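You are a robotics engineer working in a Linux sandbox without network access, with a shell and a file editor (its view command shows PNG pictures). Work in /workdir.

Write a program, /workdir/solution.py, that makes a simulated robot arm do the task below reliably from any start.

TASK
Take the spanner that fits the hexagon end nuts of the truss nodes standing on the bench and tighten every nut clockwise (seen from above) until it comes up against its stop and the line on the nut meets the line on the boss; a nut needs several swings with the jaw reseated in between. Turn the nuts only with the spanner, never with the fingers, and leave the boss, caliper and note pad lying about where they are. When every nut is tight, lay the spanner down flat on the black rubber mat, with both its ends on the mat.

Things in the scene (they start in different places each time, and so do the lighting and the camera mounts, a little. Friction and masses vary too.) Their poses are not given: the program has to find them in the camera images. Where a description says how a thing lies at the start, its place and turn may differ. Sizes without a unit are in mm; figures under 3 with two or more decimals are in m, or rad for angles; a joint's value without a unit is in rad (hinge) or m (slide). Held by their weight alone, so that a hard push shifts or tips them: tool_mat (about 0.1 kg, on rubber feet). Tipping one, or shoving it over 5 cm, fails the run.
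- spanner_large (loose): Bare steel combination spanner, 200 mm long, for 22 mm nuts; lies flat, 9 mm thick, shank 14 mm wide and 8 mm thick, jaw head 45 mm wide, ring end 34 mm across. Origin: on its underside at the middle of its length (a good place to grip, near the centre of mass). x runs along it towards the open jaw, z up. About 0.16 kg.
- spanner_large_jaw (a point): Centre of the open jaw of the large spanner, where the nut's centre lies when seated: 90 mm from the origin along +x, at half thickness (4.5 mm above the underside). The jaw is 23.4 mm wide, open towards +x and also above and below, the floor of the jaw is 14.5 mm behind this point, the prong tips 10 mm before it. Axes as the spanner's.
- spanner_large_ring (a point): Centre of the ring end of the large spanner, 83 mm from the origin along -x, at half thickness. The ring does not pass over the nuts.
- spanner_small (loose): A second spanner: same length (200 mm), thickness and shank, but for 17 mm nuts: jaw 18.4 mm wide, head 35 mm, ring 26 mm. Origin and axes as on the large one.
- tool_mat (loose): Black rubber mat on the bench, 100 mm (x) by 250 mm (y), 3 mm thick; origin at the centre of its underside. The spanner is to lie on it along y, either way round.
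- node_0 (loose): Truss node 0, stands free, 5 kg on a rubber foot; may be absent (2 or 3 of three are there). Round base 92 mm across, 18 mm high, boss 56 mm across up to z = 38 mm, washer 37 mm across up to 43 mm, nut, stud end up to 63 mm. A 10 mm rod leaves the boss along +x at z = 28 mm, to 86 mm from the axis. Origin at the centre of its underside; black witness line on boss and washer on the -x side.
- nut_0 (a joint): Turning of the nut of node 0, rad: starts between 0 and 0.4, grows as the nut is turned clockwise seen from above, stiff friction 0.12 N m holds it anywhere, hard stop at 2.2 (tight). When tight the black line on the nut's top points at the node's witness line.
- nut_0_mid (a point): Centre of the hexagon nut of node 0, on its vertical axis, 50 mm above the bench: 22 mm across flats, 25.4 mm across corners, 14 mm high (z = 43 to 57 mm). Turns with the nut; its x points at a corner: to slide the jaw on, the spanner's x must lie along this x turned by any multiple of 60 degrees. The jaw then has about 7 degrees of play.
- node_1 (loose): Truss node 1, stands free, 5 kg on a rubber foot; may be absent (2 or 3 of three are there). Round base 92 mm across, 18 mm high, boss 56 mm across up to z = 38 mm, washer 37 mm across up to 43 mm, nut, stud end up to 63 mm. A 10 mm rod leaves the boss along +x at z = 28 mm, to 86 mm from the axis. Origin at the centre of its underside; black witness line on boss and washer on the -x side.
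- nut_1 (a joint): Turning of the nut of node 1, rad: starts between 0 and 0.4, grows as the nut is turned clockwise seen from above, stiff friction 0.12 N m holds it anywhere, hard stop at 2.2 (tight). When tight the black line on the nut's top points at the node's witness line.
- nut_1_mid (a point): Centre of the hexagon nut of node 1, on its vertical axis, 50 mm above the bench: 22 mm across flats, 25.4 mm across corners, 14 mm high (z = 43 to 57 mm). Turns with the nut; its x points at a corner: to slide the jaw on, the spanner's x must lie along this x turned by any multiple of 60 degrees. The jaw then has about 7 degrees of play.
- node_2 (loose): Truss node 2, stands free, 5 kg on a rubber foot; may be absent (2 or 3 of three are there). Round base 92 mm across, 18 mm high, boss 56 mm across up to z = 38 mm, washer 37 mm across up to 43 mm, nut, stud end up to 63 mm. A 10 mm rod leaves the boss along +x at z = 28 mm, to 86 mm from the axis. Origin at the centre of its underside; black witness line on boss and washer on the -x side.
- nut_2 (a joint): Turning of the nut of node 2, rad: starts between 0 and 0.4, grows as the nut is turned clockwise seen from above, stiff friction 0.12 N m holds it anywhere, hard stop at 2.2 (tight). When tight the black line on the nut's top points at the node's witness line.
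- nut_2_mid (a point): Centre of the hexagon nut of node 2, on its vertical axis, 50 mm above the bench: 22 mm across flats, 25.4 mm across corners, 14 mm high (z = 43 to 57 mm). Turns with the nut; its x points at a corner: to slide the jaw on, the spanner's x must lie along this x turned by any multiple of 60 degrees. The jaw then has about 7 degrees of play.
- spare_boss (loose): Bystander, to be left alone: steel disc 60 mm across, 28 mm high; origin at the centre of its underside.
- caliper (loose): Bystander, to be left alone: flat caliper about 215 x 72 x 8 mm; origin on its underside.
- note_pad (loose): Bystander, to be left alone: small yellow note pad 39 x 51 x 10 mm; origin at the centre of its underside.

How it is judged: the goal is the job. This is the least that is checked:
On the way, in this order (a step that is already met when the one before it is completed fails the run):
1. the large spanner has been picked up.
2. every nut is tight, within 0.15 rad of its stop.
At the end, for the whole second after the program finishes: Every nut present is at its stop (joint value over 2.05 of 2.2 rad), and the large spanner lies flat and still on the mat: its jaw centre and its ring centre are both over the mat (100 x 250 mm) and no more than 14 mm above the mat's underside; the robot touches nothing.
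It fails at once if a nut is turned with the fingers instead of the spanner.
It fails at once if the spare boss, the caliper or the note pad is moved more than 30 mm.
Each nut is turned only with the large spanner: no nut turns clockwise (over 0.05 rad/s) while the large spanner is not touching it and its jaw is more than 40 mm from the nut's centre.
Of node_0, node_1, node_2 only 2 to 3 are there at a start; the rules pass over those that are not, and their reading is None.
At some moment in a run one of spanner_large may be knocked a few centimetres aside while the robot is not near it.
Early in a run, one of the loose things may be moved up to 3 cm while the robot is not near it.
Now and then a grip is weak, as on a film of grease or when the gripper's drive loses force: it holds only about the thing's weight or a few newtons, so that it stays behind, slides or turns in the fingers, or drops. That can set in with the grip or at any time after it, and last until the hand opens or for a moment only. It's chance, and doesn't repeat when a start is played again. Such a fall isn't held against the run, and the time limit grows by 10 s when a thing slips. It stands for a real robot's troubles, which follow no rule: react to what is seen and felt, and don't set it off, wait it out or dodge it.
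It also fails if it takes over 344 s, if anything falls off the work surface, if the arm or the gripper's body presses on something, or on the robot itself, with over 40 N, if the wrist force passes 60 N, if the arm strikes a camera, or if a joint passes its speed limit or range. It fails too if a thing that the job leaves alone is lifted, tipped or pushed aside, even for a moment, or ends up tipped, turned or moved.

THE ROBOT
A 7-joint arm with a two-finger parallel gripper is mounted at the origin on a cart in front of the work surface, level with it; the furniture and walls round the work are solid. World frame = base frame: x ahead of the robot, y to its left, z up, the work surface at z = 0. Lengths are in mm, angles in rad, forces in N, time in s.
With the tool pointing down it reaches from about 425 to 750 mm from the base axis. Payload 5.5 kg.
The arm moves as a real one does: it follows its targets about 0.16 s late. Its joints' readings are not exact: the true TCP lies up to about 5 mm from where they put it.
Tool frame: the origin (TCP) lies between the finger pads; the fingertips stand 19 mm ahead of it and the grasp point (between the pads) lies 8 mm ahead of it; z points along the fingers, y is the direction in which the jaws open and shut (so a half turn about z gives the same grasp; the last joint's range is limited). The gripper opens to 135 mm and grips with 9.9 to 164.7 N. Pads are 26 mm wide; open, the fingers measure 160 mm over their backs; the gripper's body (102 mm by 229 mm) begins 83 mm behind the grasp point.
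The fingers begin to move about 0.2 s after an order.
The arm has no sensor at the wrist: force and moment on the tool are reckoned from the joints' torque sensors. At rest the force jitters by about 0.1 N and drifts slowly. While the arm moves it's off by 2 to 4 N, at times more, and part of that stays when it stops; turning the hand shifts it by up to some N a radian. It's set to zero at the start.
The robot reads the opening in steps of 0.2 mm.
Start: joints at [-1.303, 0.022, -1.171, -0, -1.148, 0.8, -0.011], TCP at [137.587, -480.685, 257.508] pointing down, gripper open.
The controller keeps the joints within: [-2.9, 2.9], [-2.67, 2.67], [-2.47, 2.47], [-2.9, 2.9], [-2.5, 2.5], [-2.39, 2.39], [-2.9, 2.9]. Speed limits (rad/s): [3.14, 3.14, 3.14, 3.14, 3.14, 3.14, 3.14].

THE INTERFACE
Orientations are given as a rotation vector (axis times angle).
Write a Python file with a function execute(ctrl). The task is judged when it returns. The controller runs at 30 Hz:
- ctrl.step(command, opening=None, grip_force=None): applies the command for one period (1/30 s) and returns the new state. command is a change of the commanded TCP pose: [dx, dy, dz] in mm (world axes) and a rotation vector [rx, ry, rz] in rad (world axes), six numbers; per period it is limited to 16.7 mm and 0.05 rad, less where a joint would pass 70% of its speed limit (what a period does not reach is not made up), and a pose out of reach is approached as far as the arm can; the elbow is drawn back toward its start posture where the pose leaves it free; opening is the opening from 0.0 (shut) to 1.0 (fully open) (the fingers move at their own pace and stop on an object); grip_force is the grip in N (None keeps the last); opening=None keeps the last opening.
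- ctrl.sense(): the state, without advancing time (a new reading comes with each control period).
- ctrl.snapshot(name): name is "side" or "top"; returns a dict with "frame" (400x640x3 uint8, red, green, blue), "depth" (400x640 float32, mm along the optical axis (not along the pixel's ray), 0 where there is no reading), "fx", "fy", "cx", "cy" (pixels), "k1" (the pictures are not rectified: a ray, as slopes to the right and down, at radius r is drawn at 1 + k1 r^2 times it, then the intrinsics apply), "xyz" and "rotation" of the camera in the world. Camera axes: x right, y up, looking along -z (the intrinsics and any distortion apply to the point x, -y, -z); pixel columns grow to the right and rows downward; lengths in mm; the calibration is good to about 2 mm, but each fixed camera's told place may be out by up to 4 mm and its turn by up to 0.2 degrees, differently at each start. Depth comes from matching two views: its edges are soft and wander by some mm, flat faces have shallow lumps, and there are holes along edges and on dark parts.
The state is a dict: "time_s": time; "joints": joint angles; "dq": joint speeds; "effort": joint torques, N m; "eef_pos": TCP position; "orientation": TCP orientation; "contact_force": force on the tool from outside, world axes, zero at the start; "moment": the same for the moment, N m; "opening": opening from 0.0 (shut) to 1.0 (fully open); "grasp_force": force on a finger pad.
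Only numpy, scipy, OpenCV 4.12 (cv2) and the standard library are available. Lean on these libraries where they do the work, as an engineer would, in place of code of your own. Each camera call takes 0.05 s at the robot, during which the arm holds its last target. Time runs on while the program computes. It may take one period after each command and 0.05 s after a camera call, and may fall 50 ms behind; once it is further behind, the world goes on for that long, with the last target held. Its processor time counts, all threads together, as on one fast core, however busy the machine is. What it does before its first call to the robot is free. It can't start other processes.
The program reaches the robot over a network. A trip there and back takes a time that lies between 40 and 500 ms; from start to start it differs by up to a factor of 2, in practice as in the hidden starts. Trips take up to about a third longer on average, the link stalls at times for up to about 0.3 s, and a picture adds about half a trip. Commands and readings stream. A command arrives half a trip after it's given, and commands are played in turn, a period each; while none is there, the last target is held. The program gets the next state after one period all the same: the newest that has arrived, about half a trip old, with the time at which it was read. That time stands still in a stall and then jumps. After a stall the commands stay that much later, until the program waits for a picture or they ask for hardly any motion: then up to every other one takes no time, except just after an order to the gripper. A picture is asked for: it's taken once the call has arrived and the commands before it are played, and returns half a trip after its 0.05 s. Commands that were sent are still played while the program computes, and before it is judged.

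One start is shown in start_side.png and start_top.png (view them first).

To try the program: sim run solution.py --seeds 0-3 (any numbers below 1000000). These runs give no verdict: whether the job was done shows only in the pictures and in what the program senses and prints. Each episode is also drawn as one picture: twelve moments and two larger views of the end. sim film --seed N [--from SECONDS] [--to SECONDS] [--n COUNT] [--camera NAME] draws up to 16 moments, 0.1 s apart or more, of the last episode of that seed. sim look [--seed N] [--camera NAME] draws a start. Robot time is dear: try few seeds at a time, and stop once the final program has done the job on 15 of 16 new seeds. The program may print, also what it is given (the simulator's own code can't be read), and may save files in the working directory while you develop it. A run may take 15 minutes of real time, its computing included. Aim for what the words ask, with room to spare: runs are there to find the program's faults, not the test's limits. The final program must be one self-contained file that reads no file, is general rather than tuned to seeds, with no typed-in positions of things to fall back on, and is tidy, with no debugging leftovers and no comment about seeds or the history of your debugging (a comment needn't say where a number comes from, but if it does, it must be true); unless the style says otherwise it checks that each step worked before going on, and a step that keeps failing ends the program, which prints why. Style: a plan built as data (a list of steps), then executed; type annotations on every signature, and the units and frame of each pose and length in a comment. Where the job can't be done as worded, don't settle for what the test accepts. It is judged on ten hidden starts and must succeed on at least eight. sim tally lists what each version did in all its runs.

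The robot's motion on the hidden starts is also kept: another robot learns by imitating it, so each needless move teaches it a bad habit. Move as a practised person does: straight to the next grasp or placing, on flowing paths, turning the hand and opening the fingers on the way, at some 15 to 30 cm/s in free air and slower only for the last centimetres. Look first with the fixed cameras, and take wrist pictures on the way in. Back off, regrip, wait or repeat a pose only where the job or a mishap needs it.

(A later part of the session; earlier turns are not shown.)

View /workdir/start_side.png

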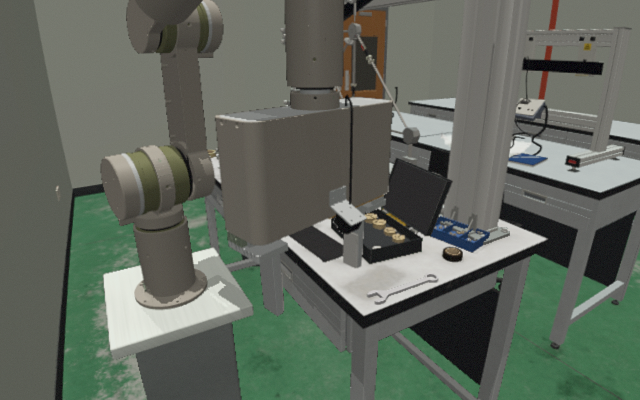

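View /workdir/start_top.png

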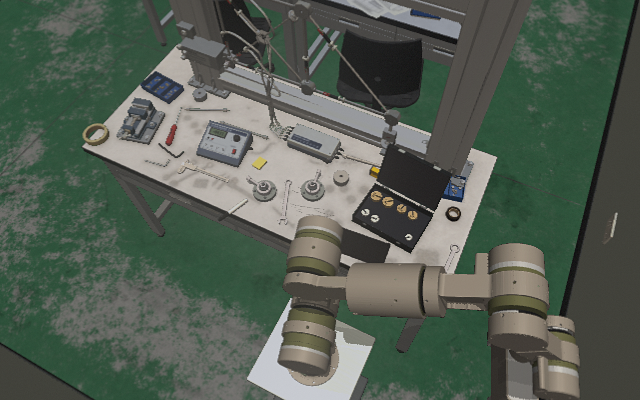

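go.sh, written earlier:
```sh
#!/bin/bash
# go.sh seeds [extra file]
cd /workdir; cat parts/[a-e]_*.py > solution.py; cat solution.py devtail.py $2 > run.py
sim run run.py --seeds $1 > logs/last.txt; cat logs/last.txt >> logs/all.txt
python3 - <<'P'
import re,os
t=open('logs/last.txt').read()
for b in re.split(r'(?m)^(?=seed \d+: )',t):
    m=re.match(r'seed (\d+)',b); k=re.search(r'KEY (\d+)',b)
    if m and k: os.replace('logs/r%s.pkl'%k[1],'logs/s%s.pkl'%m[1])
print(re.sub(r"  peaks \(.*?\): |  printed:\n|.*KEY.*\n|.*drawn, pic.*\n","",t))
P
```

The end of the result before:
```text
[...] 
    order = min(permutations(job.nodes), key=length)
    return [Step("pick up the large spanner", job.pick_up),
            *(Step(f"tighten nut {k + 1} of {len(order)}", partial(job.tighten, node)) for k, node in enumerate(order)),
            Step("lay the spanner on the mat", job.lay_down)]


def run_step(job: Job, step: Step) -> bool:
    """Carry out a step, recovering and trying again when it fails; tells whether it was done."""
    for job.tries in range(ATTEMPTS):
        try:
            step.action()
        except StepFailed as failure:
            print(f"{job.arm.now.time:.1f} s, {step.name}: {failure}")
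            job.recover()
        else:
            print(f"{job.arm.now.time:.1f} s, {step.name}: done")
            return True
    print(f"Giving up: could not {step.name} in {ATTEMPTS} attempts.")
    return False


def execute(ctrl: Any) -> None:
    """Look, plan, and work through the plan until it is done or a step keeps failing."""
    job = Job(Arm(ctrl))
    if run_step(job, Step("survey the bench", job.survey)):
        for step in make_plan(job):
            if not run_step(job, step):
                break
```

```bash
cd /workdir && cat > /tmp/e6.py <<'P'
from ed import sub
sub('e_job.py','ATTEMPTS = 6','ATTEMPTS = 8  # per step',
'    landed: bool = False  # whether a finger has come down on something, so that they must open wider',
'    wide: bool = False  # whether to open wider for a grasp; switched whenever a finger comes down on something',
'self.landed = not self.landed','self.wide = not self.wide','if self.landed else','if self.wide else',
'''            self.misses += 1
            arm.hold(lambda: np.linalg.norm(arm.now.tcp - arm.tcp) < 8, 1.5)
            rest = arm.force(5)
            centre = self.seat(centre, swing.start, rest)
            self.misses = 0
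            try:
                return self.swing(centre, swing, rest)
            except GripLost:
''','''            arm.hold(lambda: np.linalg.norm(arm.now.tcp - arm.tcp) < 8, 1.5)
            rest = arm.force(5)
            try:
                self.misses += 1
                centre = self.seat(centre, swing.start, rest)
                self.misses = 0
                return self.swing(centre, swing, rest)
            except GripLost:
                self.misses = 0
''',
'''    for job.tries in range(ATTEMPTS):
''','''    for attempt in range(ATTEMPTS):
        job.tries = attempt
''')
P
PYTHONPATH=. python3 /tmp/e6.py; ./go.sh 200-203; md5sum solution.py; python3 -m pyflakes solution.py; python3 nuts.py 200 201 202 203; cat nuts.py
```

View /workdir/pics/a.png

```text
seed 200: ran (102.89 s, 6.2 s of it while the program computed)
{'wrist_N': 28.11, 'joint_speed': 0.45}
    1.4 s, survey the bench: done
       8.2-12.5 grasp gz 18.3 al -30 at [429. 234.  18.] h 92
    12.5 s, pick up the large spanner: done
       15.3-18.3 seat h 33 resid [-1.6  0.3]
       20.0-20.3 seat h 5 resid [-0.9 -4.4]
          travel -2.7
          travel -6.8
       18.3-22.6 swing to -37 L 114.8>113.3 dC [-2.7 -2.8]
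       24.6-26.9 seat h 33 resid [ 2.1 -0.4]
          travel -10.8
    29.5 s, tighten nut 1 of 3: the jaw did not stay on the nut
       36.6-40.4 grasp gz 18.3 al 0 at [416.  27.  21.] h -94
       44.0-47.6 seat h 33 resid [13.3  0.8]
       49.2-49.6 seat h 4 resid [ 1. -3.]
          travel -0.0
          travel -0.1
       47.6-52.2 swing to -42 L 85.4>78.9 dC [-6.  -3.3]
       55.9-58.2 seat h 39 resid [0.7 0.2]
          travel -1.8
       58.2-61.0 swing to -42 L 78.9>78.7 dC [-1.2 -0.7]
    61.8 s, tighten nut 1 of 3: done
       65.1-67.9 seat h 67 resid [1.4 0.9]
          travel -1.9
       67.9-70.4 swing to -3 L 78.7>78.9 dC [ 0. -1.]
       72.5-74.5 seat h 66 resid [ 1.1 -0.1]
          travel -2.0
       74.5-77.1 swing to -8 L 78.9>78.6 dC [-0.3 -1.4]
    77.9 s, tighten nut 2 of 3: done
       80.4-82.8 seat h 35 resid [ 1.2 -0.3]
          travel -1.6
       82.8-85.2 swing to -35 L 78.6>79.0 dC [-0.5 -0.1]
       87.4-89.7 seat h 35 resid [ 0.9 -0. ]
          travel -2.0
       89.7-92.4 swing to -40 L 79.0>78.6 dC [-1.3 -0.8]
    93.2 s, tighten nut 3 of 3: done
    98.3 s, lay the spanner on the mat: done
    END 98.3 offset [-0.1  1.3] parallax [2.2 7.7]
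seed 201: ran (55.03 s, 4.1 s of it while the program computed)
{'wrist_N': 19.72, 'joint_speed': 0.42}
    1.4 s, survey the bench: done
       7.2-11.7 grasp gz 18.2 al 0 at [ 415. -182.   18.] h 86
    11.7 s, pick up the large spanner: done
       14.6-18.2 seat h 98 resid [-9.1  3.1]
       19.8-20.1 seat h 69 resid [-0.9 -1.1]
          travel -3.9
          travel -8.1
       18.2-22.5 swing to 27 L 85.4>93.1 dC [-0.4  4.4]
       24.6-27.0 seat h 97 resid [5.8 0.2]
          travel 2.5
       27.0-29.6 swing to 23 L 93.1>91.0 dC [ 0.7 -1.6]
    30.4 s, tighten nut 1 of 2: done
       32.3-34.8 seat h 46 resid [2.8 1.3]
          travel 0.0
       34.8-37.2 swing to -24 L 91.0>86.4 dC [-3.7 -3.4]
       39.3-41.3 seat h 46 resid [ 0.3 -0.3]
          travel -1.3
       41.3-43.8 swing to -29 L 86.4>85.8 dC [-0.7 -1.3]
    44.7 s, tighten nut 2 of 2: done
    50.4 s, lay the spanner on the mat: done
    END 50.4 offset [-5.4 -2.6] parallax [5.5 4.6]
seed 202: ran (69.31 s, 5.15 s of it while the program computed)
{'wrist_N': 20.58, 'joint_speed': 0.47}
    1.5 s, survey the bench: done
       8.0-12.3 grasp gz 18.3 al 0 at [431. 288.  18.] h 80
    12.3 s, pick up the large spanner: done
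       14.7-17.6 seat h 56 resid [-0.8  2.3]
       19.1-19.7 seat h 27 resid [-0.6  0.7]
          travel 0.2
          travel 0.2
       17.6-21.8 swing to -11 L 85.4>79.9 dC [-4.2 -4.7]
       24.0-26.0 seat h 59 resid [ 0.5 -0.1]
          travel -1.6
       26.0-28.7 swing to -19 L 79.9>79.5 dC [-0.6 -1.3]
    29.5 s, tighten nut 1 of 3: done
       32.1-34.6 seat h 48 resid [1.3 0.1]
          travel -1.2
       34.6-37.0 swing to -22 L 79.5>79.6 dC [-0.7 -0.1]
       39.1-41.1 seat h 47 resid [ 0.8 -0.2]
          travel -1.6
       41.1-43.6 swing to -27 L 79.6>79.6 dC [-0.5 -0.8]
    44.4 s, tighten nut 2 of 3: done
       47.1-49.5 seat h 42 resid [1.2 0.4]
          travel -1.7
       49.5-51.8 swing to -25 L 79.6>80.1 dC [-0.2 -0.2]
       53.9-56.0 seat h 45 resid [1.  0.2]
          travel -2.2
       56.0-58.7 swing to -33 L 80.1>79.6 dC [-1.1 -1.2]
    59.5 s, tighten nut 3 of 3: done
    64.7 s, lay the spanner on the mat: done
    END 64.7 offset [-6.6 -3.9] parallax [1.1 8.8]
seed 203: ran (88.69 s, 21.45 s of it while the program computed)
{'wrist_N': 26.84, 'joint_speed': 0.4}
    1.4 s, survey the bench: the large spanner was not seen
    5.8 s, survey the bench: the large spanner was not seen
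    10.0 s, survey the bench: the large spanner was not seen
    14.3 s, survey the bench: the large spanner was not seen
    18.6 s, survey the bench: the large spanner was not seen
    22.7 s, survey the bench: the large spanner was not seen
    26.9 s, survey the bench: done
       33.0-37.6 grasp gz 18.3 al 15 at [476. 386.  18.] h 90
    37.6 s, pick up the large spanner: done
       40.3-44.9 seat h 104 resid [4.4 3. ]
       46.6-46.9 seat h 75 resid [ 3.7 -0.5]
          travel -0.4
          travel 0.2
       44.9-49.2 swing to 33 L 70.7>66.0 dC [ 0.7 -4.8]
       51.2-53.3 seat h 103 resid [ 0.4 -0. ]
          travel -1.8
       53.3-56.1 swing to 29 L 66.0>66.3 dC [ 0.2 -0.7]
    56.9 s, tighten nut 1 of 2: done
    a node has moved by 5 mm
       60.1-63.0 seat h -49 resid [ 2.  -3.4]
          travel -1.1
       63.0-64.2 swing to -78 L 66.3>63.4 dC [-2.2  2.3]
       66.2-68.2 seat h -8 resid [-0.9 -1.5]
          travel -2.1
       68.2-70.7 swing to -78 L 63.4>65.9 dC [ 1.6 -1. ]
       72.9-75.4 seat h -8 resid [ 0.8 -0.6]
          travel -2.0
       75.4-77.5 swing to -64 L 65.9>66.3 dC [-0.5 -0.1]
    78.3 s, tighten nut 2 of 2: done
    83.8 s, lay the spanner on the mat: done
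    END 83.8 offset [-5.9 -6.2] parallax [ 4.9 -7.9]
4 run

12fa5aaa7f1067a90448e11d130b404a  solution.py
import pickle,glob,time,sys
exec(''.join(open(f).read() for f in sorted(glob.glob('parts/[a-e]_*.py'))))
tiles=[]
for s in sys.argv[1:]:
    log,pics,nodes=pickle.load(open('logs/s%s.pkl'%s,'rb'))
    P=[View(p[3]) for p in pics if p[0]=='top' and p[2]=='go_to_lookout']
    if len(P)<2: continue
    pairs=[(P[0],P[-1])]+([(P[-2],P[-1])] if len(P)>2 else [])
    for xy,h,seen in nodes:
        col=[]
        for a,b in pairs:
            X,Y=np.meshgrid(np.arange(20,-20,-.25),np.arange(20,-20,-.25),indexing='ij')
            w=seen+turned(np.dstack([X,Y]),h+np.pi)
            im=cv2.remap(b.grey-a.grey,a.pixels(np.dstack([w,X*0+57])),None,cv2.INTER_LINEAR)
            im=cv2.cvtColor(np.clip(128+2.5*im,0,255).astype('u1'),cv2.COLOR_GRAY2BGR)
            cv2.circle(im,(80,80),51,(0,0,255)); cv2.line(im,(80,0),(80,25),(0,200,0)); cv2.putText(im,s,(2,12),0,.45,(255,0,0))
            for t in (1.8,2.2): cv2.line(im,(int(80-55*np.sin(t)),int(80-55*np.cos(t))),(int(80-75*np.sin(t)),int(80-75*np.cos(t))),(255,100,0))
            col.append(im)
        if len(col)<2: col.append(col[0]*0)
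        tiles.append(np.vstack(col if 'two' in __import__('os').environ else col[:1]))
while len(tiles)%10: tiles.append(tiles[0]*0)
cv2.imwrite('pics/a.png',np.vstack([np.hstack(tiles[i:i+10]) for i in range(0,len(tiles),10)]))
```

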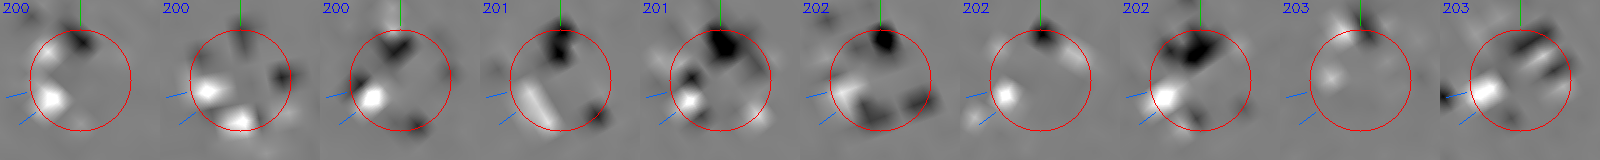

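```bash
cd /workdir && cat > t17.py <<'P'
import pickle,glob,sys
exec(''.join(open(f).read() for f in sorted(glob.glob('parts/[a-e]_*.py'))))
log,pics,nodes=pickle.load(open('logs/s%s.pkl'%sys.argv[1],'rb'))
L=[p for p in pics if p[2]=='go_to_lookout']
for k in range(0,len(L)-2,2):
    P=[View(p[3]) for p in L[k:k+2]]
    print(k,[(s.pose.xy.round().tolist(),round(np.degrees(s.pose.heading)),round(s.pose.score,2),round(s.largeness,2),[round(p.score,2) for p in s.per_view]) for s in find_spanners(P)])
for name,t,who,shot in pics[-9:]:
    if name=='top' and who=='go_to_lookout': print([n.xy.round(1) for n in find_nodes(View(shot))])
print(nodes)
out=[]
for v in P:
    im=cv2.resize(v.shot['frame'][...,::-1].copy(),None,fx=5,fy=5,interpolation=cv2.INTER_CUBIC)
    c=(v.pixels(np.array([[500,300,0.]]))[0]*5).astype(int)
    out.append(cv2.getRectSubPix(im,(1200,600),tuple(map(float,c))))
cv2.imwrite('pics/a.png',np.vstack(out))
P
OMP_NUM_THREADS=1 python3 t17.py 203; python3 pl.py logs/s200.pkl 15 31
```

View /workdir/pics/a.png

View /workdir/pics/p.png

```text
0 [([699.0, 412.0], 451, np.float64(0.48), -0.11, [0.37, 0.31]), ([360.0, 523.0], 156, np.float64(0.42), -0.02, [0.24, 0.34]), ([478.0, 586.0], 93, np.float64(0.4), -0.05, [0.21, 0.34])]
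2 [([359.0, 523.0], 156, np.float64(0.42), -0.02, [0.24, 0.34]), ([478.0, 586.0], 93, np.float64(0.4), -0.05, [0.22, 0.34]), ([597.0, 281.0], 365, np.float64(0.32), -0.02, [0.08, 0.31])]
4 [([360.0, 523.0], 156, np.float64(0.42), -0.02, [0.24, 0.35]), ([705.0, 407.0], 87, np.float64(0.4), -0.02, [0.27, 0.3]), ([479.0, 585.0], 93, np.float64(0.39), -0.05, [0.21, 0.33])]
6 [([721.0, 406.0], 270, np.float64(0.43), -0.06, [0.31, 0.3]), ([359.0, 523.0], 156, np.float64(0.42), -0.02, [0.24, 0.34]), ([478.0, 586.0], 93, np.float64(0.4), -0.05, [0.2, 0.35])]
8 [([706.0, 399.0], 270, np.float64(0.43), -0.07, [0.3, 0.31]), ([360.0, 523.0], 156, np.float64(0.42), -0.02, [0.24, 0.35]), ([478.0, 585.0], 93, np.float64(0.4), -0.05, [0.21, 0.34])]
10 [([360.0, 523.0], 156, np.float64(0.42), -0.02, [0.24, 0.34]), ([478.0, 585.0], 93, np.float64(0.4), -0.05, [0.22, 0.33]), ([597.0, 281.0], 364, np.float64(0.32), -0.02, [0.07, 0.31])]
12 [([479.0, 367.0], 90, np.float64(0.59), 0.16, [0.33, 0.5]), ([360.0, 523.0], 156, np.float64(0.42), -0.02, [0.24, 0.34]), ([478.0, 589.0], 94, np.float64(0.38), -0.05, [0.2, 0.32])]
[array([669.7, 169.2]), array([535. , 317.9])]
[(array([674.33816113, 170.49215318]), np.float64(1.4391956213810853), array([672.1552077 , 174.03762928])), (array([537.07926472, 314.55208412]), np.float64(-0.07992288496429226), array([534.89631129, 318.09756021]))]
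work@15.0 stroke@15.2 seat@15.4 turn@18.3 seat@20.1 turn@20.4 work@22.6 stroke@24.6 seat@24.6 turn@27.0 recover@29.5 put_on_mat@30.7
```

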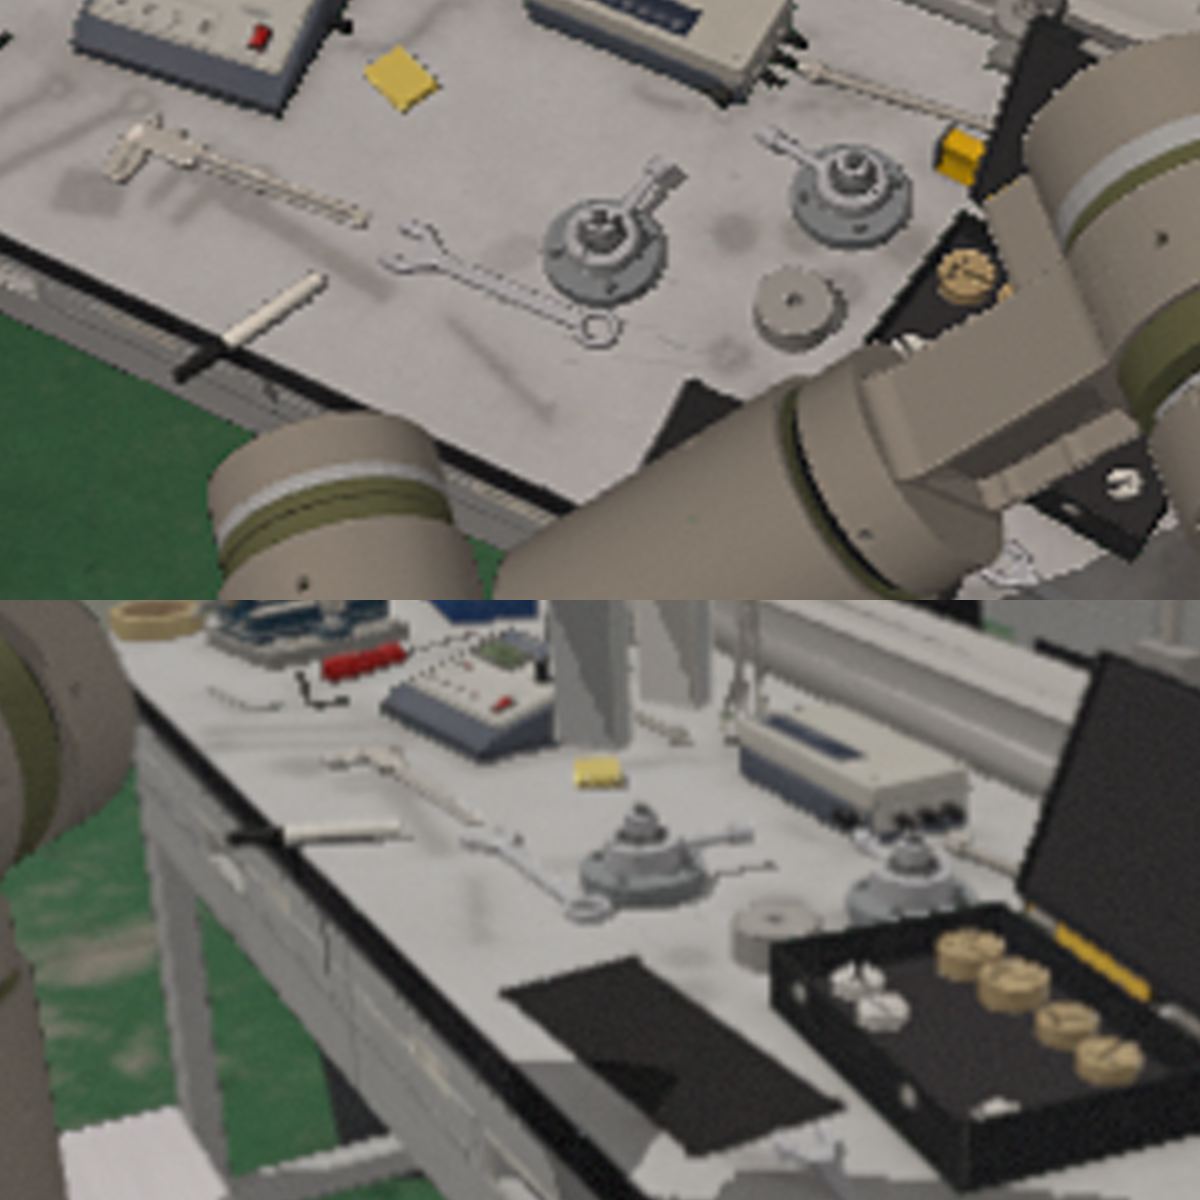

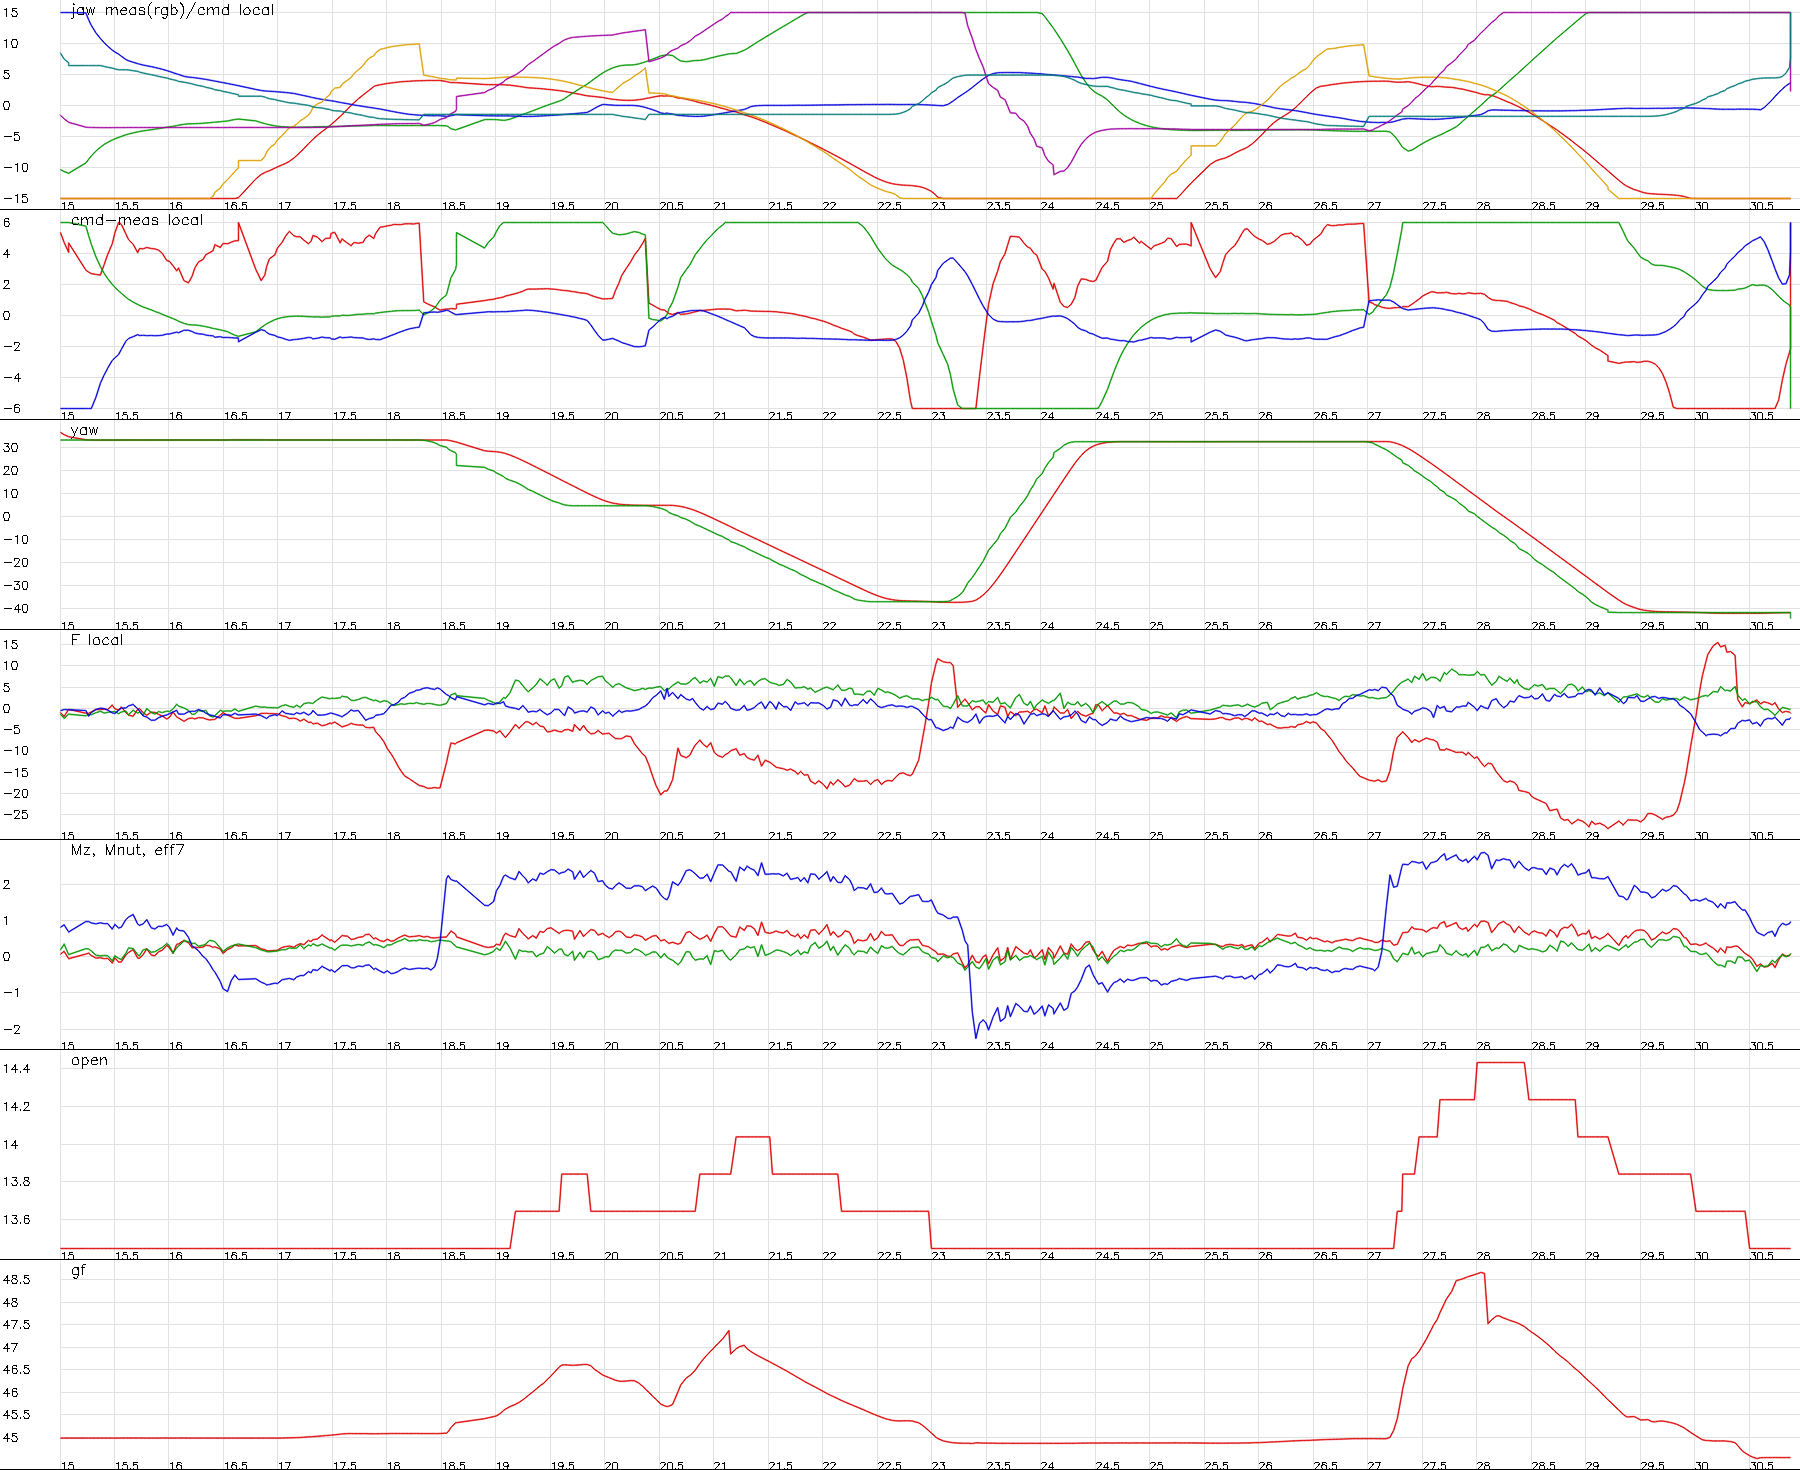

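```bash
cd /workdir && ls d3 | head -3; cat t8.py | head -12; cat > x_look.py <<'P'
def _exec(ctrl):
    j=Job(Arm(ctrl)); j.arm.width=42.; j.go_to_lookout()
POST=False
P
time ./go.sh 300-339 x_look.py | tail -4; mkdir -p looks; for s in $(seq 300 339); do mv logs/s$s.pkl looks/; done; cp logs/s*.pkl looks/; ls looks | wc -l
```

```text
s00.pkl
s01.pkl
s02.pkl
import pickle,glob,time,sys
exec(''.join(open(f).read() for f in sorted(glob.glob('parts/[a-e]_*.py'))))
ims=[]
for f in sorted(glob.glob('d3/s*')):
    d=pickle.load(open(f,'rb')); views=[View(c) for c in d['look']]; nodes=find_nodes(views[0]); t0=time.process_time(); T=Terrain(views,nodes); t1=time.process_time()
    im=cv2.applyColorMap(np.clip(T.heights*3,0,255).astype('u1'),cv2.COLORMAP_TURBO)[25:115,30:210][::-1,::-1]; im=cv2.resize(im,None,fx=3,fy=3,interpolation=cv2.INTER_NEAREST)
    px=lambda p:(int((660-p[1])/2),int((840-p[0])/2))
    o=[]
    for n in nodes:
        S=plan_swings(T,n,.2,0); o.append([(round(np.degrees(s.start)),round(np.degrees(s.end))) for s in S]); cv2.circle(im,px(n.xy),10,(255,255,255))
        for s in S:
            for h in (s.start,s.end): cv2.line(im,px(n.xy),px(n.xy-190*unit(h)),(255,255,255))
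{'wrist_N': 1.81, 'joint_speed': 0.18}
    END 1.4 offset [0. 0.] parallax [0. 0.]
40 run

58

real	2m26.792s
user	0m0.043s
sys	0m0.022s
```

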